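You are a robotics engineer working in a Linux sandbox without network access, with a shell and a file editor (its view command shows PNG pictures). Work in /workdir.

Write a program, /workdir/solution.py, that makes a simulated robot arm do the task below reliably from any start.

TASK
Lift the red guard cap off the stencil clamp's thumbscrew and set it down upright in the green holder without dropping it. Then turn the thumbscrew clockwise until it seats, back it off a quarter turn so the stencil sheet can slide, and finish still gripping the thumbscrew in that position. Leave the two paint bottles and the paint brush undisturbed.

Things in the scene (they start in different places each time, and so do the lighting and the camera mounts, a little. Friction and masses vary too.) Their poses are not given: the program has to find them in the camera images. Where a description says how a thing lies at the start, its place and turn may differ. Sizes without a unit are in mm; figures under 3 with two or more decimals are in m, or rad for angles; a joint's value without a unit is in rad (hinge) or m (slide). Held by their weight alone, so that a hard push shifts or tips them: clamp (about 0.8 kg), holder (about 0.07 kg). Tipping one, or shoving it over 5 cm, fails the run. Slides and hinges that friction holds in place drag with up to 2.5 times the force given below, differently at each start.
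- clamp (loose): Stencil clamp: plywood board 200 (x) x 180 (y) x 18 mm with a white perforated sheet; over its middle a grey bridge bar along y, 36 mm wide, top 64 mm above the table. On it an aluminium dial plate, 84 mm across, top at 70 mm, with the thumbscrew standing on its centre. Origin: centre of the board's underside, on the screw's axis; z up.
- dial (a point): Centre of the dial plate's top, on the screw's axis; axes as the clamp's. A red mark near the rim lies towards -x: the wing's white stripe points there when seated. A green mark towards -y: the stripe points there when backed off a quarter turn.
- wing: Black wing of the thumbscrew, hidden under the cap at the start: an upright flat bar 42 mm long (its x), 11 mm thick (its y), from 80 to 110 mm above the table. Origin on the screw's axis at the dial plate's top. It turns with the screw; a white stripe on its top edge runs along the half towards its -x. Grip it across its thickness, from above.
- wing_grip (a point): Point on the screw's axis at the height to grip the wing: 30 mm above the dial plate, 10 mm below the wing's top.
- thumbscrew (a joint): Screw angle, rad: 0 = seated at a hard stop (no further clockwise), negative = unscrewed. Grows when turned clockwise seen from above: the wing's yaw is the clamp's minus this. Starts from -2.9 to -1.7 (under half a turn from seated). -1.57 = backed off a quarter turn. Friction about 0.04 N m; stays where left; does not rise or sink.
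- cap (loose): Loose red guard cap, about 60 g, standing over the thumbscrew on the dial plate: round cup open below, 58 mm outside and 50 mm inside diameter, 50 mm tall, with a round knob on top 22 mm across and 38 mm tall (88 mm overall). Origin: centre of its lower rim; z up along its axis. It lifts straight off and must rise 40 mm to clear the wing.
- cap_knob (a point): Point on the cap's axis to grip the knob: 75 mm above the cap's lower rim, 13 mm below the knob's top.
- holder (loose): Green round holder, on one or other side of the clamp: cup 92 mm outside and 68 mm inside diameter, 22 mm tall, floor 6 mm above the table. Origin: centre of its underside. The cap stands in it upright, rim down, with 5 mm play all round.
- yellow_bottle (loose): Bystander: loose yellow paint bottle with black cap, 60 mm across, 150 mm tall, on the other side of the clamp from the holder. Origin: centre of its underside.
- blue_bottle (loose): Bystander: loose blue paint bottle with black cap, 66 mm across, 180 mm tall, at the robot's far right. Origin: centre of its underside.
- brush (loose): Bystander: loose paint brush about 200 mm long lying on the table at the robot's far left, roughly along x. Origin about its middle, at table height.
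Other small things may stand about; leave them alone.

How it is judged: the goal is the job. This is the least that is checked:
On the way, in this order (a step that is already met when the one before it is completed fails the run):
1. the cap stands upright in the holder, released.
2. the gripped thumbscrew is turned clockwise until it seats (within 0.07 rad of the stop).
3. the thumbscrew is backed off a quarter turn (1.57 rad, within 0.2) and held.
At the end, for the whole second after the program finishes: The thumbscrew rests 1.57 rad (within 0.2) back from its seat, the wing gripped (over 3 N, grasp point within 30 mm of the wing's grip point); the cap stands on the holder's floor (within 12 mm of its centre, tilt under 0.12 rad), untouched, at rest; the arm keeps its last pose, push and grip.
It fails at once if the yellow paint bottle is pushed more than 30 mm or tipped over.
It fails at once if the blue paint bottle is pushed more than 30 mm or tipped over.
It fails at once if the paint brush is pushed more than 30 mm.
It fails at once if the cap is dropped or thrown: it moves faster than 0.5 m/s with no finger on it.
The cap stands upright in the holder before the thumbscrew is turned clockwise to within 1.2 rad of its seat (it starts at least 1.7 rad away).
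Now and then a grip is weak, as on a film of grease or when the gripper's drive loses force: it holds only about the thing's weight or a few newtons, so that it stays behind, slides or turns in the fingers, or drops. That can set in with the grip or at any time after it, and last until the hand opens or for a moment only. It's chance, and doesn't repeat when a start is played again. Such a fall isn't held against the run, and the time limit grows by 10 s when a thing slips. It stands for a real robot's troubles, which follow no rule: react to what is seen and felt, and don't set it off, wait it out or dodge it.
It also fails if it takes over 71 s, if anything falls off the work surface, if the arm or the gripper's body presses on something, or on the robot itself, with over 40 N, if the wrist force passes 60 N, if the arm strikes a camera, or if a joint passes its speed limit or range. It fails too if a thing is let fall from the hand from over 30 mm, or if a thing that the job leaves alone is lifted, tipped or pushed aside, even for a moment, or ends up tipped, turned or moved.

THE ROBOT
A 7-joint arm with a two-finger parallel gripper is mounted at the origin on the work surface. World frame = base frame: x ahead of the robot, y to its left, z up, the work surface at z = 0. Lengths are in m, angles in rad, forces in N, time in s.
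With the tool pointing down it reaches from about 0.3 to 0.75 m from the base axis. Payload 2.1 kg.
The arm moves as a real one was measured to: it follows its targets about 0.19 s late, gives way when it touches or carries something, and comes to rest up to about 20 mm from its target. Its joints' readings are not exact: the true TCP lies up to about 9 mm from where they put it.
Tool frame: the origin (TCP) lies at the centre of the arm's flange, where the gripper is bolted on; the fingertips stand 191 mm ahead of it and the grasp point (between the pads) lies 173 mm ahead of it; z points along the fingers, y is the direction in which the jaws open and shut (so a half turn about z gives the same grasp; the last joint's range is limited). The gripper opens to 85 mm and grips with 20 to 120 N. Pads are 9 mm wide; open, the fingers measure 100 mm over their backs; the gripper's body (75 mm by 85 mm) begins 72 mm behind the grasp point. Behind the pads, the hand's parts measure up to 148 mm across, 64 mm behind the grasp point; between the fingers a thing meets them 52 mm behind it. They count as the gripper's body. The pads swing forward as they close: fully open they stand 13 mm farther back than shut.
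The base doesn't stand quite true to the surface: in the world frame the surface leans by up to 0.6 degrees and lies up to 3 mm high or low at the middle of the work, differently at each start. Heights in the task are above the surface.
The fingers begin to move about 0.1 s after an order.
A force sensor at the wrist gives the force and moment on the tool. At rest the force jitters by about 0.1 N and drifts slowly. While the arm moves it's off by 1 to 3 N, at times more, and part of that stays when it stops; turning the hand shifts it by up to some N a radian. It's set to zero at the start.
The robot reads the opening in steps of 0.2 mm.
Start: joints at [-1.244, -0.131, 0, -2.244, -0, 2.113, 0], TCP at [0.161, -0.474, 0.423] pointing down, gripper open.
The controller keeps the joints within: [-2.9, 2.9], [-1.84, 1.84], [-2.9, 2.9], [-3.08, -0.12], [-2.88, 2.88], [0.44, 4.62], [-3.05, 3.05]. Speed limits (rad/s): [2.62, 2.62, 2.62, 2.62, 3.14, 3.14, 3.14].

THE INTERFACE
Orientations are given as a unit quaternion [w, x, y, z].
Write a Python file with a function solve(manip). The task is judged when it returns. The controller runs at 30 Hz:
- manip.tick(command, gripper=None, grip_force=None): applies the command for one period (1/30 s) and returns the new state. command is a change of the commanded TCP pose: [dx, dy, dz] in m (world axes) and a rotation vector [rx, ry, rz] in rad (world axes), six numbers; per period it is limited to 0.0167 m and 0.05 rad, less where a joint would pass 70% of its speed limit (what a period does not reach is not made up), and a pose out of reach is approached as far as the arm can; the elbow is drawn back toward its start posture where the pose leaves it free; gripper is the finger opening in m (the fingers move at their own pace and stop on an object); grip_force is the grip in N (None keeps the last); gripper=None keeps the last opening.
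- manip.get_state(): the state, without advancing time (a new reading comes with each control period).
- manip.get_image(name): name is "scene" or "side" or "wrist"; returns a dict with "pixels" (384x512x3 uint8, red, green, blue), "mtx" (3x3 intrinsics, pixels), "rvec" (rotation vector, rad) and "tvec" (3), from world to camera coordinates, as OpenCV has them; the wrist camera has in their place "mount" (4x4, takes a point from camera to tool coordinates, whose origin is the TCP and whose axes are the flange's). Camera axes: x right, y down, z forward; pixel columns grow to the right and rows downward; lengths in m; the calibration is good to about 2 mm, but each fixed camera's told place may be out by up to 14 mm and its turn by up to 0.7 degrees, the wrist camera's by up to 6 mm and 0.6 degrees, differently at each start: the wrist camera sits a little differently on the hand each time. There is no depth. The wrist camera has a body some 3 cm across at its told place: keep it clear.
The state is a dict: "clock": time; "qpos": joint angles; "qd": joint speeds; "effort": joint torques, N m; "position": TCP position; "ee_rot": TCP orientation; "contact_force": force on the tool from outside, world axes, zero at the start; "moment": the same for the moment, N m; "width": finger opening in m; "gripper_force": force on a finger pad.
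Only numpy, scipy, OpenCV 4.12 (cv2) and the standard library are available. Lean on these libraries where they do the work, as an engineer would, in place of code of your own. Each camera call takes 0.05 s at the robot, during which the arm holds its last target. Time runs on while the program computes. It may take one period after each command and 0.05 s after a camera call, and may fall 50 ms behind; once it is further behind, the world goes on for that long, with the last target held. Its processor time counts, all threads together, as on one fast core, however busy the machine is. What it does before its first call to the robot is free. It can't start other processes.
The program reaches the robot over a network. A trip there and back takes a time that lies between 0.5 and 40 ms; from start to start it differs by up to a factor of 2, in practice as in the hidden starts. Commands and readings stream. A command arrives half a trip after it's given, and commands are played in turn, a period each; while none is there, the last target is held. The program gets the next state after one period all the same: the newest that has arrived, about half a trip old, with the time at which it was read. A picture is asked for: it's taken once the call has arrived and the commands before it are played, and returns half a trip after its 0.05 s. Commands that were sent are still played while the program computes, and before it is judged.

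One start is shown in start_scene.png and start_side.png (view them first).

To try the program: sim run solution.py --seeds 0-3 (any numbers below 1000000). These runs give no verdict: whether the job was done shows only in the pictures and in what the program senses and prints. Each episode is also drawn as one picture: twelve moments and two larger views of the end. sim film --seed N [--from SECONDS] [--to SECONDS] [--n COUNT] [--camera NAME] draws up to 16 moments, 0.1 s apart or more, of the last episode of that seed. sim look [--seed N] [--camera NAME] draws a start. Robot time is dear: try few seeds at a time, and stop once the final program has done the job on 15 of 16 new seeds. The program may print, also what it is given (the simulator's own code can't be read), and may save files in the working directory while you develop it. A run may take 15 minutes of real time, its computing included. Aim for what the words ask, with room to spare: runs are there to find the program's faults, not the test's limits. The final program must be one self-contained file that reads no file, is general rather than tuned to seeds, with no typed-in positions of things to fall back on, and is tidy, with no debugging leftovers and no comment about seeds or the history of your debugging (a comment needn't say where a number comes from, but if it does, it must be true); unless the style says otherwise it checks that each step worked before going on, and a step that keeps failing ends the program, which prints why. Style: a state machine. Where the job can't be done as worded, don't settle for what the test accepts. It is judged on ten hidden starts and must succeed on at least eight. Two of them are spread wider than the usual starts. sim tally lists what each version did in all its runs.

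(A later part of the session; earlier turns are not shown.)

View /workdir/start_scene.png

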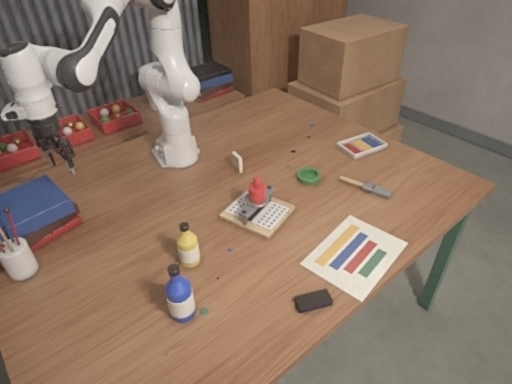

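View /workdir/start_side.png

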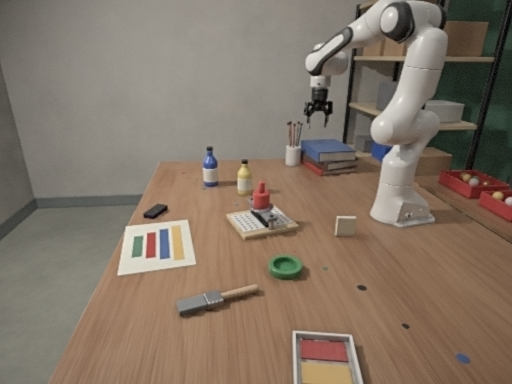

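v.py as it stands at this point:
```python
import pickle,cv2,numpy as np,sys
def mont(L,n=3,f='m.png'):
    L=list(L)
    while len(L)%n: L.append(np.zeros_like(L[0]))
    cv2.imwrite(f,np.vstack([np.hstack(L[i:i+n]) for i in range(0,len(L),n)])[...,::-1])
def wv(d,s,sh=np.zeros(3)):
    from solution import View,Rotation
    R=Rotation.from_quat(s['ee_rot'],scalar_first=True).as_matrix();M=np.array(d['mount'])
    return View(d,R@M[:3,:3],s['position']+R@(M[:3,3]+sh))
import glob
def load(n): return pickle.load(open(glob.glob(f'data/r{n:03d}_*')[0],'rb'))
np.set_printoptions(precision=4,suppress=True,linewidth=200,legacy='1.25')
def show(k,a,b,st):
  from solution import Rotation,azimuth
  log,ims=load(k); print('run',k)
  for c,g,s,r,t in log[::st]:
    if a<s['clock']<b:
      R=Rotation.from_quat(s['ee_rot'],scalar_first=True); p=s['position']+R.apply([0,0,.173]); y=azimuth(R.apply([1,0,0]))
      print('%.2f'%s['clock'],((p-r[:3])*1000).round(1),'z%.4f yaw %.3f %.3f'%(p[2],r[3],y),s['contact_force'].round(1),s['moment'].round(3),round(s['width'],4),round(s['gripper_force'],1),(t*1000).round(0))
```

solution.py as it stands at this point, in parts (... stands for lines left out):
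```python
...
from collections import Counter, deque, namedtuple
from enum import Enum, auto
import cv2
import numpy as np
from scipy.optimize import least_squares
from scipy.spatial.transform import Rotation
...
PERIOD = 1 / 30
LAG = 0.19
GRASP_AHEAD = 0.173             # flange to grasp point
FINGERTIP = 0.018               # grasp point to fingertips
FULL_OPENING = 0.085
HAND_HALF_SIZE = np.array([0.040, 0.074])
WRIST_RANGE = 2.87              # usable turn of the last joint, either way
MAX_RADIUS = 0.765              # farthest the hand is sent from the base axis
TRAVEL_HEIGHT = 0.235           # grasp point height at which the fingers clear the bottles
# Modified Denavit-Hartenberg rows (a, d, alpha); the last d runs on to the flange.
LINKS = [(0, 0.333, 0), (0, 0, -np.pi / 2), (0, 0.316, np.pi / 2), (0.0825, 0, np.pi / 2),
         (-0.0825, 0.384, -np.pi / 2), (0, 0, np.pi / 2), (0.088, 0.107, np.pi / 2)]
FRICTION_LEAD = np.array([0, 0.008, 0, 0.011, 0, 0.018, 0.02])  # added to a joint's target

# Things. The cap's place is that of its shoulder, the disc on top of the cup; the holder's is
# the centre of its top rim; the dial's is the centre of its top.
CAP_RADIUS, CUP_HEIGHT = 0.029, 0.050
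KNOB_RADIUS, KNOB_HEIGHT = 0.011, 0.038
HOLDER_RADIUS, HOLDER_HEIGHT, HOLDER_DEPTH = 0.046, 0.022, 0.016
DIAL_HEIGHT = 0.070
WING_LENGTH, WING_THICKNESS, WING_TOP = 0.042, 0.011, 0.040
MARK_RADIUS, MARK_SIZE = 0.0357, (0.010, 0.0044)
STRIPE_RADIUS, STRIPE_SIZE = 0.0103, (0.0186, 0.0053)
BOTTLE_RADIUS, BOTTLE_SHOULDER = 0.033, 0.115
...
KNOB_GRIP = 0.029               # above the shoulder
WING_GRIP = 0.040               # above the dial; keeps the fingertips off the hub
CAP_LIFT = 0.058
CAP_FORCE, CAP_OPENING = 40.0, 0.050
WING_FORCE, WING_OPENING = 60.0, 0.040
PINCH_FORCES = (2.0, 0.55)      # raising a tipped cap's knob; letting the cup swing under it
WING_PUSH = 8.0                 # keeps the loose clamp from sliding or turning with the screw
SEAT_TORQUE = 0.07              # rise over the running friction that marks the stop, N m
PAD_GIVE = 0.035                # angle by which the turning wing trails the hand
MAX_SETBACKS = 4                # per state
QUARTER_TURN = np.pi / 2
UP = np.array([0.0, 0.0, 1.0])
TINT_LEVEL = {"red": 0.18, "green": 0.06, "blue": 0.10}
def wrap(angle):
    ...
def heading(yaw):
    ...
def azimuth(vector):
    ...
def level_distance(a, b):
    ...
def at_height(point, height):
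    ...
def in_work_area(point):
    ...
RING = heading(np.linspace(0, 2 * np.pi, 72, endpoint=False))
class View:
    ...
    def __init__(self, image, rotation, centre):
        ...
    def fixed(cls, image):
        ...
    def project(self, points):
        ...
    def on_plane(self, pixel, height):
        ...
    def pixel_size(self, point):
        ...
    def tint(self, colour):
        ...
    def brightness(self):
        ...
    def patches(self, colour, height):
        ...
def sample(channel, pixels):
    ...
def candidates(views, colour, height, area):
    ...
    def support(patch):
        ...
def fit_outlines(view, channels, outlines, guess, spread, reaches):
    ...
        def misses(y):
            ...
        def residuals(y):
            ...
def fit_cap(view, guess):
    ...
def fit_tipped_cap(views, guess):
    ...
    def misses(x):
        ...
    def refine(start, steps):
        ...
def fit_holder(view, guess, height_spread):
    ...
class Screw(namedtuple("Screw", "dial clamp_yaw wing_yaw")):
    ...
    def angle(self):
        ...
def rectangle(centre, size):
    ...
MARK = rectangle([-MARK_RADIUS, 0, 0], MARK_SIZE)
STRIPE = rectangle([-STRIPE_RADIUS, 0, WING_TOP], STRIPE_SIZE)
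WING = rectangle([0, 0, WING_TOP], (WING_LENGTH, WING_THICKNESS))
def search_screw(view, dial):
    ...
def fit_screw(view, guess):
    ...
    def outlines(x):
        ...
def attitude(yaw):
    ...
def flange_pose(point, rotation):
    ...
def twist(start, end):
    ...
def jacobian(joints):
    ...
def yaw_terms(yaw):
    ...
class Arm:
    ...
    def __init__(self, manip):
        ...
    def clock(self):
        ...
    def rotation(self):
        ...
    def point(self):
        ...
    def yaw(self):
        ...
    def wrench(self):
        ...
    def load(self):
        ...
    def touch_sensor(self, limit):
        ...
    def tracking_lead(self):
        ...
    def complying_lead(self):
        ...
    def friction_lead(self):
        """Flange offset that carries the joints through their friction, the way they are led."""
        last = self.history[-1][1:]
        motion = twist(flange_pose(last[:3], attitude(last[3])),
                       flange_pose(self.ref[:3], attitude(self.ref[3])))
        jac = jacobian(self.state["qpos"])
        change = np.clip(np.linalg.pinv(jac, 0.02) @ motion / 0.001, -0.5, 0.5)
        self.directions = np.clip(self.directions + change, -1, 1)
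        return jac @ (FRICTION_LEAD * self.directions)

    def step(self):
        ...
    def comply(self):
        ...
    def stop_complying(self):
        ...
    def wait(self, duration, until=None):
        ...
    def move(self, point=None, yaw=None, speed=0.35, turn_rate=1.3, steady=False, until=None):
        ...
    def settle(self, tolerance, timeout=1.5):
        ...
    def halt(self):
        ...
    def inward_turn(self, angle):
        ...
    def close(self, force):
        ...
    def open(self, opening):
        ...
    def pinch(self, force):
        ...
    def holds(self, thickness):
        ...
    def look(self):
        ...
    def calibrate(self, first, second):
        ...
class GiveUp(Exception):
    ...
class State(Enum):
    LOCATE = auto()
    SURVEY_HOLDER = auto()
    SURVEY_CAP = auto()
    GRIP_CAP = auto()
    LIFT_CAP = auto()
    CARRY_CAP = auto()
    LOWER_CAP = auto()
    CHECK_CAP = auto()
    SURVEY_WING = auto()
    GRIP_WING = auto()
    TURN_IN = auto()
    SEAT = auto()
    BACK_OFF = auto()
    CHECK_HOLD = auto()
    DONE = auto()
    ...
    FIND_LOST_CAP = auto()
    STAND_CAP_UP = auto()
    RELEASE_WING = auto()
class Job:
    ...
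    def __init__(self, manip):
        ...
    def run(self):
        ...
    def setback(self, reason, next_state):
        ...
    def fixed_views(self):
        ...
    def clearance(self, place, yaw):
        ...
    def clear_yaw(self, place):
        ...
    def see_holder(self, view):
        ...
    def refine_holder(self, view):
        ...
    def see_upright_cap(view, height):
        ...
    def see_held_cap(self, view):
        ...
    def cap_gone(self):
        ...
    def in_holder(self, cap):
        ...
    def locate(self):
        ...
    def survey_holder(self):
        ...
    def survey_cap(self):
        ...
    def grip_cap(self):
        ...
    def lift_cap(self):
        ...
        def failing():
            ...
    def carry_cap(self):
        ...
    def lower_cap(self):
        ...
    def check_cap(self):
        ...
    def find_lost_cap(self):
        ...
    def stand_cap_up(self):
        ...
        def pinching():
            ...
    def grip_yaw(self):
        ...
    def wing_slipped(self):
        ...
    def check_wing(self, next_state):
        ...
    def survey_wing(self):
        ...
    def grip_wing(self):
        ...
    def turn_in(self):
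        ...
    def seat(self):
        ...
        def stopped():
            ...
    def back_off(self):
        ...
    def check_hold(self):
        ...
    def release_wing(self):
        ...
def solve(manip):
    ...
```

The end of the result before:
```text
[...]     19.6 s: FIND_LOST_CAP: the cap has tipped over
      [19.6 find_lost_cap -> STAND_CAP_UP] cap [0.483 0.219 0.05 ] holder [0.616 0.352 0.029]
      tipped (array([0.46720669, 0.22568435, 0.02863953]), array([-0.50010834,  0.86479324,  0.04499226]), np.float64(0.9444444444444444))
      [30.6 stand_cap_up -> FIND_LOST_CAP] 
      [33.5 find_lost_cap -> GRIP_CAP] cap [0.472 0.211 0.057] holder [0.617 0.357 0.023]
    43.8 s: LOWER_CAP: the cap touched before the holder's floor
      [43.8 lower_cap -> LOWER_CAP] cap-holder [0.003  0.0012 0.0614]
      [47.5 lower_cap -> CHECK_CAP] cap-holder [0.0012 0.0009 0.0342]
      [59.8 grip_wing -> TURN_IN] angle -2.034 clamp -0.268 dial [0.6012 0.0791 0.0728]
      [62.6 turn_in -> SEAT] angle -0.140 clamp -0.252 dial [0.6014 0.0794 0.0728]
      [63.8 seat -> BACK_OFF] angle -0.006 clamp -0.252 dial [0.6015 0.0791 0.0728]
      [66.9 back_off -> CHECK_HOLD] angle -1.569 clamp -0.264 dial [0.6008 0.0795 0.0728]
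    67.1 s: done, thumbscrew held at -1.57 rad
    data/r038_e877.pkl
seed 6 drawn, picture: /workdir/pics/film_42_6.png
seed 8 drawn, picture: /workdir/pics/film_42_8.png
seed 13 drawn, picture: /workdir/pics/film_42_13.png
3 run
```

```bash
cd /workdir; python3 -c "
from v import *
show(38,41.3,43.6,3)
"
cat > inj2.py <<'E'


# ---- development fault injection: the grip on the wing goes slack until the hand opens
_step = Arm.step; _ev = {}
def _hook(name, delay):
    f = getattr(Job, name)
    def g(self):
        if name not in _ev: _ev[name] = [self.arm.clock + delay, True]; print('INJECT slack at', _ev[name][0])
        return f(self)
    setattr(Job, name, g)
_hook('turn_in', 1.5); _hook('back_off', 1.3)
def _s(self):
    for e in _ev.values():
        if e[1] and self.clock > e[0]:
            if self.opening > 0: e[1] = False
            else:
                self.opening = 0.0112; _step(self); self.opening = 0.0; return
    _step(self)
Arm.step = _s
E
cat solution.py inj2.py trace.py.txt rec.py > dev.py; sim run dev.py --seeds 18-19
```

```text
run 38
41.35 [ 2.9  1.3 23.4] z0.1554 yaw -1.195 -1.193 [-0.2 -0.1 -0.2] [ 0.01  -0.042 -0.016] 0.0201 40.4 [  4.   1.  11.  -5. -13.   4.]
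41.45 [ 1.5  0.4 18.2] z0.1407 yaw -1.195 -1.194 [-0.4  0.5 -0.5] [ 0.003 -0.041 -0.009] 0.0201 40.4 [  3.   1.  11.  -5. -15.   4.]
41.55 [ 0.3 -0.3 11.4] z0.1281 yaw -1.195 -1.195 [ 0.3 -0.2 -1.6] [ 0.016 -0.039 -0.017] 0.0201 40.4 [  3.   1.  12.  -5. -16.   4.]
41.65 [-0.6 -0.6  3.5] z0.1191 yaw -1.195 -1.195 [-0.4  0.1 -2.3] [ 0.024 -0.037 -0.008] 0.0201 40.4 [  3.   1.  12.  -4. -17.   4.]
41.75 [-1.  -0.6 -1. ] z0.1145 yaw -1.195 -1.195 [ 0.2  0.4 -1.4] [ 0.015 -0.045 -0.009] 0.0201 40.4 [  3.   1.  13.  -4. -18.   4.]
41.85 [-0.9 -0.4 -1.6] z0.1139 yaw -1.195 -1.195 [-0.  -0.  -0.5] [ 0.018 -0.044 -0.006] 0.0201 40.4 [  4.   1.  13.  -3. -19.   4.]
41.95 [-0.4 -0.1 -1.4] z0.1141 yaw -1.195 -1.195 [ 0.6  0.3 -0.4] [ 0.02  -0.044 -0.01 ] 0.0201 40.4 [  4.   1.  14.  -3. -20.   4.]
42.10 [ 0.3  0.7 -1. ] z0.1142 yaw -1.195 -1.195 [ 0.4  0.1 -0.6] [ 0.016 -0.038 -0.021] 0.0201 40.4 [  4.   1.  15.  -3. -21.   4.]
42.20 [2.3 3.4 0.2] z0.1146 yaw -1.195 -1.195 [ 0.6  0.3 -1.3] [ 0.024 -0.01  -0.004] 0.0201 40.4 [  4.   2.  16.  -3. -21.   4.]
42.30 [4.8 4.6 3.3] z0.1174 yaw -1.195 -1.192 [ 0.6 -0.1 -0.9] [ 0.018 -0.048  0.001] 0.0201 40.4 [  4.   1.  16.  -3. -21.   3.]
42.40 [6.  4.9 7.2] z0.1214 yaw -1.195 -1.192 [ 0.2 -0.2 -0.1] [ 0.011 -0.033 -0.003] 0.0201 40.4 [  3.   1.  15.  -3. -19.   3.]
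42.50 [6.3 5.1 9.3] z0.1235 yaw -1.195 -1.192 [ 0.5 -0.1 -0.2] [ 0.011 -0.03   0.002] 0.0201 40.4 [  1.  -0.  13.  -4. -17.   3.]
42.60 [4.9 4.3 8.3] z0.1224 yaw -1.195 -1.192 [ 0.1 -0.4 -0.7] [ 0.023 -0.017  0.001] 0.0201 40.4 [ -0.  -2.  10.  -4. -15.   2.]
42.70 [3.1 2.8 5.2] z0.1193 yaw -1.195 -1.192 [ 0.   0.2 -0.4] [ 0.023 -0.015 -0.006] 0.0201 40.4 [ -1.  -3.   8.  -4. -13.   2.]
42.80 [1.7 1.4 2. ] z0.1162 yaw -1.195 -1.193 [-0.2  0.3 -0.8] [ 0.009 -0.007 -0.01 ] 0.0201 40.4 [ -2.  -3.   7.  -4. -12.   1.]
42.90 [ 0.9  0.6 -0. ] z0.1141 yaw -1.195 -1.193 [ 0.2 -0.  -0.8] [ 0.026 -0.01  -0.013] 0.0201 40.4 [ -2.  -4.   7.  -4. -11.   1.]
43.00 [ 0.6  0.2 -0.6] z0.1135 yaw -1.195 -1.193 [ 0.2  0.1 -0.7] [ 0.009 -0.021 -0.011] 0.0201 40.4 [ -3.  -4.   7.  -3. -10.   1.]
43.10 [0.7 0.1 1.3] z0.1138 yaw -1.195 -1.193 [ 0.2  0.2 -0.8] [ 0.018 -0.03  -0.016] 0.0201 40.4 [-3. -4.  7. -3. -9.  0.]
43.20 [ 0.2 -0.2  3.4] z0.1134 yaw -1.195 -1.193 [0.7 0.5 0. ] [ 0.05 -0.08 -0.02] 0.0201 40.4 [-3. -4.  7. -2. -8.  0.]
43.30 [-2.6 -1.9  2.2] z0.1098 yaw -1.195 -1.193 [ 0.5  0.1 -0.8] [ 0.019 -0.022 -0.015] 0.0201 40.4 [-3. -4.  8. -1. -7. -0.]
43.40 [-5.3 -3.5  0.6] z0.1056 yaw -1.195 -1.193 [ 0.1 -0.3 -0.4] [ 0.068  0.005 -0.015] 0.0201 40.5 [-2. -3.  9.  0. -8. -0.]
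43.50 [-5.  -3.4 -1.1] z0.1053 yaw -1.193 -1.193 [ 0.  -0.3  2.3] [-0.115  0.155 -0.013] 0.0201 40.6 [-1. -2.  9.  2. -9. -1.]
seed 18: ran (50.23 s)
  peaks (forces smoothed over 0.04 s; joint_speed as a share of its limit): {'wrist_N': 8.59, 'joint_speed': 0.41}
  printed:
      [17.3 lower_cap -> CHECK_CAP] cap-holder [-0.     -0.0001  0.0311]
      [28.8 grip_wing -> TURN_IN] angle -1.760 clamp -0.485 dial [0.5595 0.0264 0.0768]
    INJECT slack at 30.2667
    30.4 s: TURN_IN: weak grip on the wing
      [30.4 turn_in -> RELEASE_WING] angle -1.760 clamp -0.485 dial [0.5595 0.0264 0.0768]
      [31.1 release_wing -> SURVEY_WING] 
      [36.6 grip_wing -> TURN_IN] angle -0.435 clamp -0.483 dial [0.559  0.0265 0.0767]
      [37.6 turn_in -> SEAT] angle -0.111 clamp -0.473 dial [0.5588 0.0271 0.0766]
      [38.9 seat -> BACK_OFF] angle -0.020 clamp -0.474 dial [0.559  0.0272 0.0766]
    INJECT slack at 40.183299999999996
    40.3 s: BACK_OFF: weak grip on the wing
      [40.3 back_off -> RELEASE_WING] angle -0.020 clamp -0.474 dial [0.559  0.0272 0.0766]
      [41.0 release_wing -> SURVEY_WING] 
      [46.8 grip_wing -> BACK_OFF] angle -0.814 clamp -0.481 dial [0.559  0.0255 0.0765]
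      [48.7 back_off -> CHECK_HOLD] angle -1.579 clamp -0.482 dial [0.5591 0.0251 0.0765]
    48.9 s: done, thumbscrew held at -1.58 rad
    data/r040_3b30.pkl
seed 19: ran (51.69 s)
  peaks (forces smoothed over 0.04 s; joint_speed as a share of its limit): {'wrist_N': 7.73, 'joint_speed': 0.55}
  printed:
      [17.5 lower_cap -> CHECK_CAP] cap-holder [ 0.0005 -0.      0.0337]
      [29.6 grip_wing -> TURN_IN] angle -1.944 clamp -0.512 dial [0.5706 0.0418 0.07  ]
    INJECT slack at 31.1
    31.3 s: TURN_IN: weak grip on the wing
      [31.3 turn_in -> RELEASE_WING] angle -1.944 clamp -0.512 dial [0.5706 0.0418 0.07  ]
      [31.9 release_wing -> SURVEY_WING] 
      [37.7 grip_wing -> TURN_IN] angle -0.608 clamp -0.524 dial [0.5706 0.0416 0.0701]
      [38.8 turn_in -> SEAT] angle -0.125 clamp -0.506 dial [0.5708 0.0418 0.0701]
      [40.0 seat -> BACK_OFF] angle -0.014 clamp -0.503 dial [0.5708 0.0418 0.0702]
    INJECT slack at 41.349999999999994
    41.5 s: BACK_OFF: weak grip on the wing
      [41.5 back_off -> RELEASE_WING] angle -0.014 clamp -0.503 dial [0.5708 0.0418 0.0702]
      [42.1 release_wing -> SURVEY_WING] 
      [48.4 grip_wing -> BACK_OFF] angle -0.903 clamp -0.524 dial [0.5701 0.042  0.0702]
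      [50.2 back_off -> CHECK_HOLD] angle -1.555 clamp -0.512 dial [0.5702 0.0417 0.0704]
    50.4 s: done, thumbscrew held at -1.55 rad
    data/r041_4659.pkl
seed 18 drawn, picture: /workdir/pics/film_44_18.png
seed 19 drawn, picture: /workdir/pics/film_44_19.png
2 run
```

```bash
cd /workdir; python3 - <<'E'
s=open('solution.py').read()
a="        change = np.clip(np.linalg.pinv(jac, 0.02) @ motion / 0.001, -0.5, 0.5)\n"
assert a in s
s=s.replace(a,"        change = np.clip(np.linalg.pinv(jac, 0.02) @ motion / REVERSAL_TRAVEL, -0.5, 0.5)\n")
a="# added to a joint's target\n"
s=s.replace(a,a+"REVERSAL_TRAVEL = 0.004         # joint travel over which that lead builds up\n")
open('solution.py','w').write(s)
E
awk 'length>100{print FILENAME": "FNR}' solution.py; sed -n 1,270p solution.py; sed -n '/def find_lost_cap/,/What is seen and felt/p' solution.py
```

```bash
cd /workdir; sim run solution.py --seeds 100-107
```

```text
"""Put the guard cap in its holder, seat the thumbscrew and back it off a quarter turn.

The fixed cameras give rough places. The wrist camera gives exact ones, by fitting the known
outlines of the things to edges in its pictures; its offset on the hand is found by looking at
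one thing from two hand yaws. `Job` is the state machine that runs the steps and checks them.
Lengths are in m, angles in rad, forces in N, times in s.
"""
from collections import Counter, deque, namedtuple
from enum import Enum, auto

import cv2
import numpy as np
from scipy.optimize import least_squares
from scipy.spatial.transform import Rotation

# Robot
PERIOD = 1 / 30
LAG = 0.19
GRASP_AHEAD = 0.173             # flange to grasp point
FINGERTIP = 0.018               # grasp point to fingertips
FULL_OPENING = 0.085
HAND_HALF_SIZE = np.array([0.040, 0.074])
WRIST_RANGE = 2.87              # usable turn of the last joint, either way
MAX_RADIUS = 0.765              # farthest the hand is sent from the base axis
TRAVEL_HEIGHT = 0.235           # grasp point height at which the fingers clear the bottles
# Modified Denavit-Hartenberg rows (a, d, alpha); the last d runs on to the flange.
LINKS = [(0, 0.333, 0), (0, 0, -np.pi / 2), (0, 0.316, np.pi / 2), (0.0825, 0, np.pi / 2),
         (-0.0825, 0.384, -np.pi / 2), (0, 0, np.pi / 2), (0.088, 0.107, np.pi / 2)]
FRICTION_LEAD = np.array([0, 0.008, 0, 0.011, 0, 0.018, 0.02])  # added to a joint's target
REVERSAL_TRAVEL = 0.004         # joint travel over which that lead builds up

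# Things. The cap's place is that of its shoulder, the disc on top of the cup; the holder's is
# the centre of its top rim; the dial's is the centre of its top.
CAP_RADIUS, CUP_HEIGHT = 0.029, 0.050
KNOB_RADIUS, KNOB_HEIGHT = 0.011, 0.038
HOLDER_RADIUS, HOLDER_HEIGHT, HOLDER_DEPTH = 0.046, 0.022, 0.016
DIAL_HEIGHT = 0.070
WING_LENGTH, WING_THICKNESS, WING_TOP = 0.042, 0.011, 0.040
MARK_RADIUS, MARK_SIZE = 0.0357, (0.010, 0.0044)
STRIPE_RADIUS, STRIPE_SIZE = 0.0103, (0.0186, 0.0053)
BOTTLE_RADIUS, BOTTLE_SHOULDER = 0.033, 0.115

# Handling
KNOB_GRIP = 0.029               # above the shoulder
WING_GRIP = 0.040               # above the dial; keeps the fingertips off the hub
CAP_LIFT = 0.058
CAP_FORCE, CAP_OPENING = 40.0, 0.050
WING_FORCE, WING_OPENING = 60.0, 0.040
PINCH_FORCES = (2.0, 0.55)      # raising a tipped cap's knob; letting the cup swing under it
WING_PUSH = 8.0                 # keeps the loose clamp from sliding or turning with the screw
SEAT_TORQUE = 0.07              # rise over the running friction that marks the stop, N m
PAD_GIVE = 0.035                # angle by which the turning wing trails the hand
MAX_SETBACKS = 4                # per state

QUARTER_TURN = np.pi / 2
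UP = np.array([0.0, 0.0, 1.0])
TINT_LEVEL = {"red": 0.18, "green": 0.06, "blue": 0.10}


def wrap(angle):
    return (angle + np.pi) % (2 * np.pi) - np.pi


def heading(yaw):
    """Level unit vector, or vectors, at the given yaw."""
    return np.stack([np.cos(yaw), np.sin(yaw), np.zeros_like(yaw)], axis=-1)


def azimuth(vector):
    return np.arctan2(vector[1], vector[0])


def level_distance(a, b):
    return np.linalg.norm((a - b)[:2])


def at_height(point, height):
    return np.array([point[0], point[1], height])


def in_work_area(point):
    """Whether the point lies ahead of the robot, about within its reach."""
    return 0.27 < np.hypot(*point[:2]) < 0.82 and abs(azimuth(point)) < 1.0


RING = heading(np.linspace(0, 2 * np.pi, 72, endpoint=False))


# ------------------------------------------------------------------------------------ vision

class View:
    """A picture with the pose of its camera (`rotation` takes camera to world axes)."""

    def __init__(self, image, rotation, centre):
        self.rgb = np.asarray(image["pixels"], np.float32)
        self.mtx = np.asarray(image["mtx"], float)
        self.rotation, self.centre = rotation, centre

    @classmethod
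    def fixed(cls, image):
        rotation = cv2.Rodrigues(np.asarray(image["rvec"], float))[0].T
        return cls(image, rotation, -rotation @ np.asarray(image["tvec"]))

    def project(self, points):
        p = (points - self.centre) @ (self.rotation @ self.mtx.T)
        return p[..., :2] / p[..., 2:]

    def on_plane(self, pixel, height):
        ray = self.rotation @ np.linalg.solve(self.mtx, [*pixel, 1.0])
        return self.centre + ray * (height - self.centre[2]) / ray[2]

    def pixel_size(self, point):
        return (point - self.centre) @ self.rotation[:, 2] / self.mtx[0, 0]

    def tint(self, colour):
        """How strongly each pixel shows the colour, whatever its brightness."""
        r, g, b = cv2.split(self.rgb)
        if colour == "red":
            excess = r - g - np.abs(g - b)
        elif colour == "green":
            excess = g - np.maximum(r, b)
        else:
            excess = b - np.maximum(r, g)
        return excess / (r + g + b + 30)

    def brightness(self):
        return np.log(cv2.cvtColor(self.rgb, cv2.COLOR_RGB2GRAY) + 30)

    def patches(self, colour, height):
        """(place, area) of each patch of the colour in the work area, if it is at the height."""
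        mask = (self.tint(colour) > TINT_LEVEL[colour]).astype(np.uint8)
        _, _, stats, centroids = cv2.connectedComponentsWithStats(mask)
        found = []
        for pixels, centroid in zip(stats[1:, cv2.CC_STAT_AREA], centroids[1:]):
            if pixels >= 20:
                place = self.on_plane(centroid, height)
                size = self.pixel_size(place)
                if size > 0 and in_work_area(place):
                    found.append((place, pixels * size ** 2))
        return found


def sample(channel, pixels):
    """Interpolate a channel at an (n, m, 2) array of pixel coordinates."""
    return cv2.remap(channel, pixels.astype(np.float32), None, cv2.INTER_LINEAR,
                     borderMode=cv2.BORDER_REPLICATE)


def candidates(views, colour, height, area):
    """Rough places of a thing of this colour and outline area, the best supported first."""
    seen = [(place, min(size / area, area / size))
            for view in views for place, size in view.patches(colour, height)]
    seen = [(place, match) for place, match in seen if match > 0.25]

    def support(patch):
        place, match = patch
        return match + sum(m for other, m in seen if level_distance(place, other) < 0.06)

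    places = []
    for place, _ in sorted(seen, key=support, reverse=True):
        if all(level_distance(place, other) > 0.06 for other in places):
            places.append(place)
    return places


def fit_outlines(view, channels, outlines, guess, spread, reaches):
    """Fit a model to the picture's edges.

    `outlines(x)` gives one (points, outward directions) pair for each channel, along which that
    channel should fall going outward. Edges are sought within each of `reaches` (pixels) in
    turn. Returns the fitted x and, for each outline, the share of it that lies on an edge.
    """
    x = guess = np.asarray(guess, float)
    for reach in reaches:
        steps = np.arange(-reach - 1, reach + 1.01, 0.25)
        normals, edges, found = [], [], []
        for channel, (points, outward) in zip(channels, outlines(x)):
            at = view.project(points)
            normal = view.project(points + 1e-3 * outward) - at
            normal /= np.linalg.norm(normal, axis=1, keepdims=True)
            profile = sample(channel, at[:, None] + steps[:, None] * normal[:, None])
            fall = profile[:, :-8] - profile[:, 8:]
            normals.append(normal)
            edges.append(at + steps[4 + fall.argmax(axis=1), None] * normal)
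            found.append(fall.max(axis=1) > 0.05)
        bounds = np.cumsum([len(f) for f in found])[:-1]
        normals, edges, found = np.vstack(normals), np.vstack(edges), np.hstack(found)

        def misses(y):
            points = np.vstack([points for points, _ in outlines(y)])
            return np.sum((view.project(points) - edges) * normals, axis=1)

        def residuals(y):
            # Cauchy-weighted misses, so that stray edges count little; the prior counts in full.
            miss = misses(y)[found] / (reach / 4)
            return np.r_[np.sign(miss) * np.sqrt(np.log1p(miss ** 2)), (y - guess) / spread]

        x = least_squares(residuals, x, x_scale=spread, ftol=1e-3, max_nfev=12).x
    return x, [part.mean() for part in np.split(found & (np.abs(misses(x)) < 1.0), bounds)]


def fit_cap(view, guess):
    """Shoulder of an upright cap, and the share of its edge that was seen."""
    place, (share,) = fit_outlines(view, [view.tint("red")],
                                   lambda p: [(p + CAP_RADIUS * RING, RING)],
                                   guess, np.full(3, 0.02), (12, 4, 2))
    return place, share


def fit_tipped_cap(views, guess):
    """Shoulder and axis of a cap in any pose, from its silhouettes; and the share matched."""
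    ring, sides = RING[::2], RING[::2, :2].T
    contours = []
    for view in views:
        mask = (view.tint("red") > 0.13).astype(np.uint8)
        mask = cv2.morphologyEx(mask, cv2.MORPH_OPEN, np.ones((3, 3)))
        mask = cv2.morphologyEx(mask, cv2.MORPH_CLOSE, np.ones((9, 9)))
        found, _ = cv2.findContours(mask, cv2.RETR_EXTERNAL, cv2.CHAIN_APPROX_NONE)
        found = [contour[::3, 0] for contour in found if len(contour) > 100]
        if not found:
            return guess, UP, 0.0
        contours.append(min(found, key=lambda c: np.linalg.norm(c.mean(0) - view.project(guess))))

    def misses(x):
        turn = Rotation.from_euler("yz", x[3:]).as_matrix().T
        solids = [x[:3] + np.vstack([radius * ring, radius * ring + length * UP]) @ turn
                  for radius, length in ((CAP_RADIUS, -CUP_HEIGHT), (KNOB_RADIUS, KNOB_HEIGHT))]
        # A point's distance from a convex outline is its greatest overhang in any direction.
        return np.hstack([np.min([(contour @ sides - (view.project(solid) @ sides).max(0)).max(1)
                                  for solid in solids], axis=0)
                          for view, contour in zip(views, contours)])

    def refine(start, steps):
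        return least_squares(misses, start, x_scale=[0.01, 0.01, 0.01, 0.3, 0.3], loss="soft_l1",
                             max_nfev=steps)

    tries = sorted((refine(np.r_[guess, tilt, yaw], 4) for tilt in (0.6, 1.6, 2.2)
                    for yaw in np.arange(8) * np.pi / 4), key=lambda fit: fit.cost)
    best = min((refine(fit.x, 25) for fit in tries[:4]), key=lambda fit: fit.cost)
    axis = Rotation.from_euler("yz", best.x[3:]).apply(UP)
    return best.x[:3], axis, np.mean(np.abs(best.fun) < 2)


def fit_holder(view, guess, height_spread):
    """Place of the holder, and the share of its outline that was seen."""
    wall_seen = RING @ (view.centre - guess) > HOLDER_RADIUS
    outline = HOLDER_RADIUS * RING - HOLDER_HEIGHT * np.outer(wall_seen, UP)
    green = np.clip(view.tint("green"), -0.08, 0.08)
    place, (share,) = fit_outlines(view, [green], lambda p: [(p + outline, RING)],
                                   guess, np.array([0.02, 0.02, height_spread]), (9, 4, 2))
    return place, share


class Screw(namedtuple("Screw", "dial clamp_yaw wing_yaw")):
    @property
    def angle(self):
        """0 when seated, negative when unscrewed."""
        return wrap(self.clamp_yaw - self.wing_yaw + QUARTER_TURN) - QUARTER_TURN


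def rectangle(centre, size):
    """Points round a level rectangle, and their outward directions."""
    half_x, half_y = np.array(size) / 2
    points = [(u * half_x, s * half_y, 0) for s in (-1, 1) for u in np.linspace(-0.8, 0.8, 9)]
    points += [(s * half_x, u * half_y, 0) for s in (-1, 1) for u in np.linspace(-0.5, 0.5, 4)]
    outward = [(0, -1, 0)] * 9 + [(0, 1, 0)] * 9 + [(-1, 0, 0)] * 4 + [(1, 0, 0)] * 4
    return np.array(points) + centre, np.array(outward, float)


MARK = rectangle([-MARK_RADIUS, 0, 0], MARK_SIZE)
    def find_lost_cap(self):
        """With the hand empty, find where the cap is and how it stands."""
        arm = self.arm
        arm.open(CAP_OPENING)
        arm.move(at_height(arm.ref, TRAVEL_HEIGHT))
        arm.opening = FULL_OPENING
        arm.settle(0.01, 0.3)
        view = arm.look()
        self.see_holder(view)
        middle = (self.dial + self.holder) / 2
        places = [place for views in ([view], self.fixed_views())
                  for place in candidates(views, "red", CUP_HEIGHT, 0.0034)
                  if level_distance(place, middle) < 0.35]
        if not places:
            arm.move(at_height(middle, TRAVEL_HEIGHT))
            return self.setback("the cap is not in sight", State.FIND_LOST_CAP)
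        self.cap = places[0]
        arm.move(at_height(self.cap, TRAVEL_HEIGHT))
        arm.settle(0.01, 0.3)
        view = arm.look()
        for height in (CUP_HEIGHT, DIAL_HEIGHT + CUP_HEIGHT):
            cap = self.see_upright_cap(view, height)
            if cap is not None:
                self.cap = cap
                if self.in_holder(cap):
                    return State.SURVEY_WING
                arm.move(at_height(cap, TRAVEL_HEIGHT), self.clear_yaw(cap))
                return State.GRIP_CAP
        return self.setback("the cap has tipped over", State.STAND_CAP_UP)

    def stand_cap_up(self):
        """Pinch the knob of a tipped cap lightly and raise it, so the cup swings under it."""
        arm = self.arm
        views = [arm.look()]
        arm.move(yaw=arm.inward_turn(1.4))
        arm.settle(0.01, 0.3)
        shoulder, axis, share = fit_tipped_cap(views + [arm.look()], self.cap)
        if share < 0.7:
            return self.setback("the cap's pose is unclear", State.FIND_LOST_CAP)
        grip = shoulder + (KNOB_GRIP - 0.004) * axis
        grip[2] = max(grip[2], self.holder[2] - HOLDER_HEIGHT + FINGERTIP + 0.003)
        yaw = azimuth(grip) + wrap(2 * (azimuth(axis) - azimuth(grip))) / 2
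        if axis[2] < -0.6 or min(self.clearance(place, yaw) for place in (grip, shoulder)) < 0.005:
            raise GiveUp("the fallen cap lies where the fingers cannot reach its knob")

        arm.opening = CAP_OPENING
        arm.move(at_height(grip, TRAVEL_HEIGHT), yaw)
        if (arm.move(grip + 0.04 * UP, speed=0.2, until=arm.touch_sensor(6))
                or arm.move(grip, speed=0.05, until=arm.touch_sensor(5))):
            arm.halt()
            return self.setback("the fingers met something", State.FIND_LOST_CAP)
        arm.settle(0.002, 0.7)
        arm.close(20.0)
        if not arm.holds(2 * KNOB_RADIUS):
            return self.setback("the fingers missed the knob", State.FIND_LOST_CAP)
        arm.opening = arm.state["width"]
        ground = shoulder[2] - CUP_HEIGHT * max(axis[2], 0) - CAP_RADIUS * np.hypot(*axis[:2])
        standing = at_height(shoulder - 0.010 * axis, ground + CUP_HEIGHT + KNOB_GRIP)

        def pinching():
            arm.pinch(np.interp(arm.point[2] - standing[2], (-0.025, 0.0), PINCH_FORCES))
            return False

        arm.wait(2.5, lambda: pinching() or arm.state["gripper_force"] < 2 * PINCH_FORCES[0])
        arm.move(standing + 0.012 * UP, speed=0.06, until=pinching)
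        arm.wait(1.0, pinching)
        touched = arm.touch_sensor(2)
        arm.move(standing + 0.003 * UP, speed=0.03, until=lambda: pinching() or touched())
        arm.halt()
        return State.FIND_LOST_CAP

    # What is seen and felt of the thumbscrew
```

```text
seed 100: ran (37.38 s)
  peaks (forces smoothed over 0.04 s; joint_speed as a share of its limit): {'wrist_N': 10.32, 'joint_speed': 0.41}
  printed:
    36.1 s: done, thumbscrew held at -1.56 rad
seed 101: ran (29.85 s)
  peaks (forces smoothed over 0.04 s; joint_speed as a share of its limit): {'wrist_N': 6.71, 'joint_speed': 0.5}
  printed:
    18.9 s: LOWER_CAP: the cap touched before the holder's floor
    22.2 s: LOWER_CAP: the cap touched before the holder's floor
    25.4 s: LOWER_CAP: the cap touched before the holder's floor
    28.6 s: giving up in LOWER_CAP: the cap touched before the holder's floor
seed 102: ran (40.08 s)
  peaks (forces smoothed over 0.04 s; joint_speed as a share of its limit): {'wrist_N': 8.42, 'joint_speed': 0.52}
  printed:
    38.8 s: done, thumbscrew held at -1.56 rad
seed 103: ran (37.38 s)
  peaks (forces smoothed over 0.04 s; joint_speed as a share of its limit): {'wrist_N': 11.12, 'joint_speed': 0.51}
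  printed:
    36.1 s: done, thumbscrew held at -1.63 rad
seed 104: ran (38.35 s)
  peaks (forces smoothed over 0.04 s; joint_speed as a share of its limit): {'wrist_N': 12.89, 'joint_speed': 0.51}
  printed:
    37.0 s: done, thumbscrew held at -1.60 rad
seed 105: ran (41.58 s)
  peaks (forces smoothed over 0.04 s; joint_speed as a share of its limit): {'wrist_N': 7.71, 'joint_speed': 0.41}
  printed:
    40.3 s: done, thumbscrew held at -1.57 rad
seed 106: stopped at 71.00 s: out of time (71.0 s)
  peaks (forces smoothed over 0.04 s; joint_speed as a share of its limit): {'wrist_N': 10.37, 'joint_speed': 0.52}
  printed:
    8.8 s: SURVEY_CAP: no cap here
    14.2 s: SURVEY_CAP: no cap here
    43.1 s: TURN_IN: the wrist needs a second grip
    55.5 s: TURN_IN: the wing or the dial's marks are not seen
    58.5 s: SURVEY_WING: the wing or the dial's marks are not seen
    62.3 s: GRIP_WING: the wing or the dial's marks are not seen
    66.6 s: GRIP_WING: the wing or the dial's marks are not seen
    69.6 s: SURVEY_WING: the wing or the dial's marks are not seen
seed 107: ran (39.53 s)
  peaks (forces smoothed over 0.04 s; joint_speed as a share of its limit): {'wrist_N': 9.6, 'joint_speed': 0.53}
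  printed:
    38.2 s: done, thumbscrew held at -1.62 rad
seed 100 drawn, picture: /workdir/pics/film_52_100.png
seed 101 drawn, picture: /workdir/pics/film_52_101.png
seed 102 drawn, picture: /workdir/pics/film_52_102.png
seed 103 drawn, picture: /workdir/pics/film_52_103.png
seed 104 drawn, picture: /workdir/pics/film_52_104.png
seed 105 drawn, picture: /workdir/pics/film_52_105.png
seed 106 drawn, picture: /workdir/pics/film_52_106.png
seed 107 drawn, picture: /workdir/pics/film_52_107.png
8 run
```

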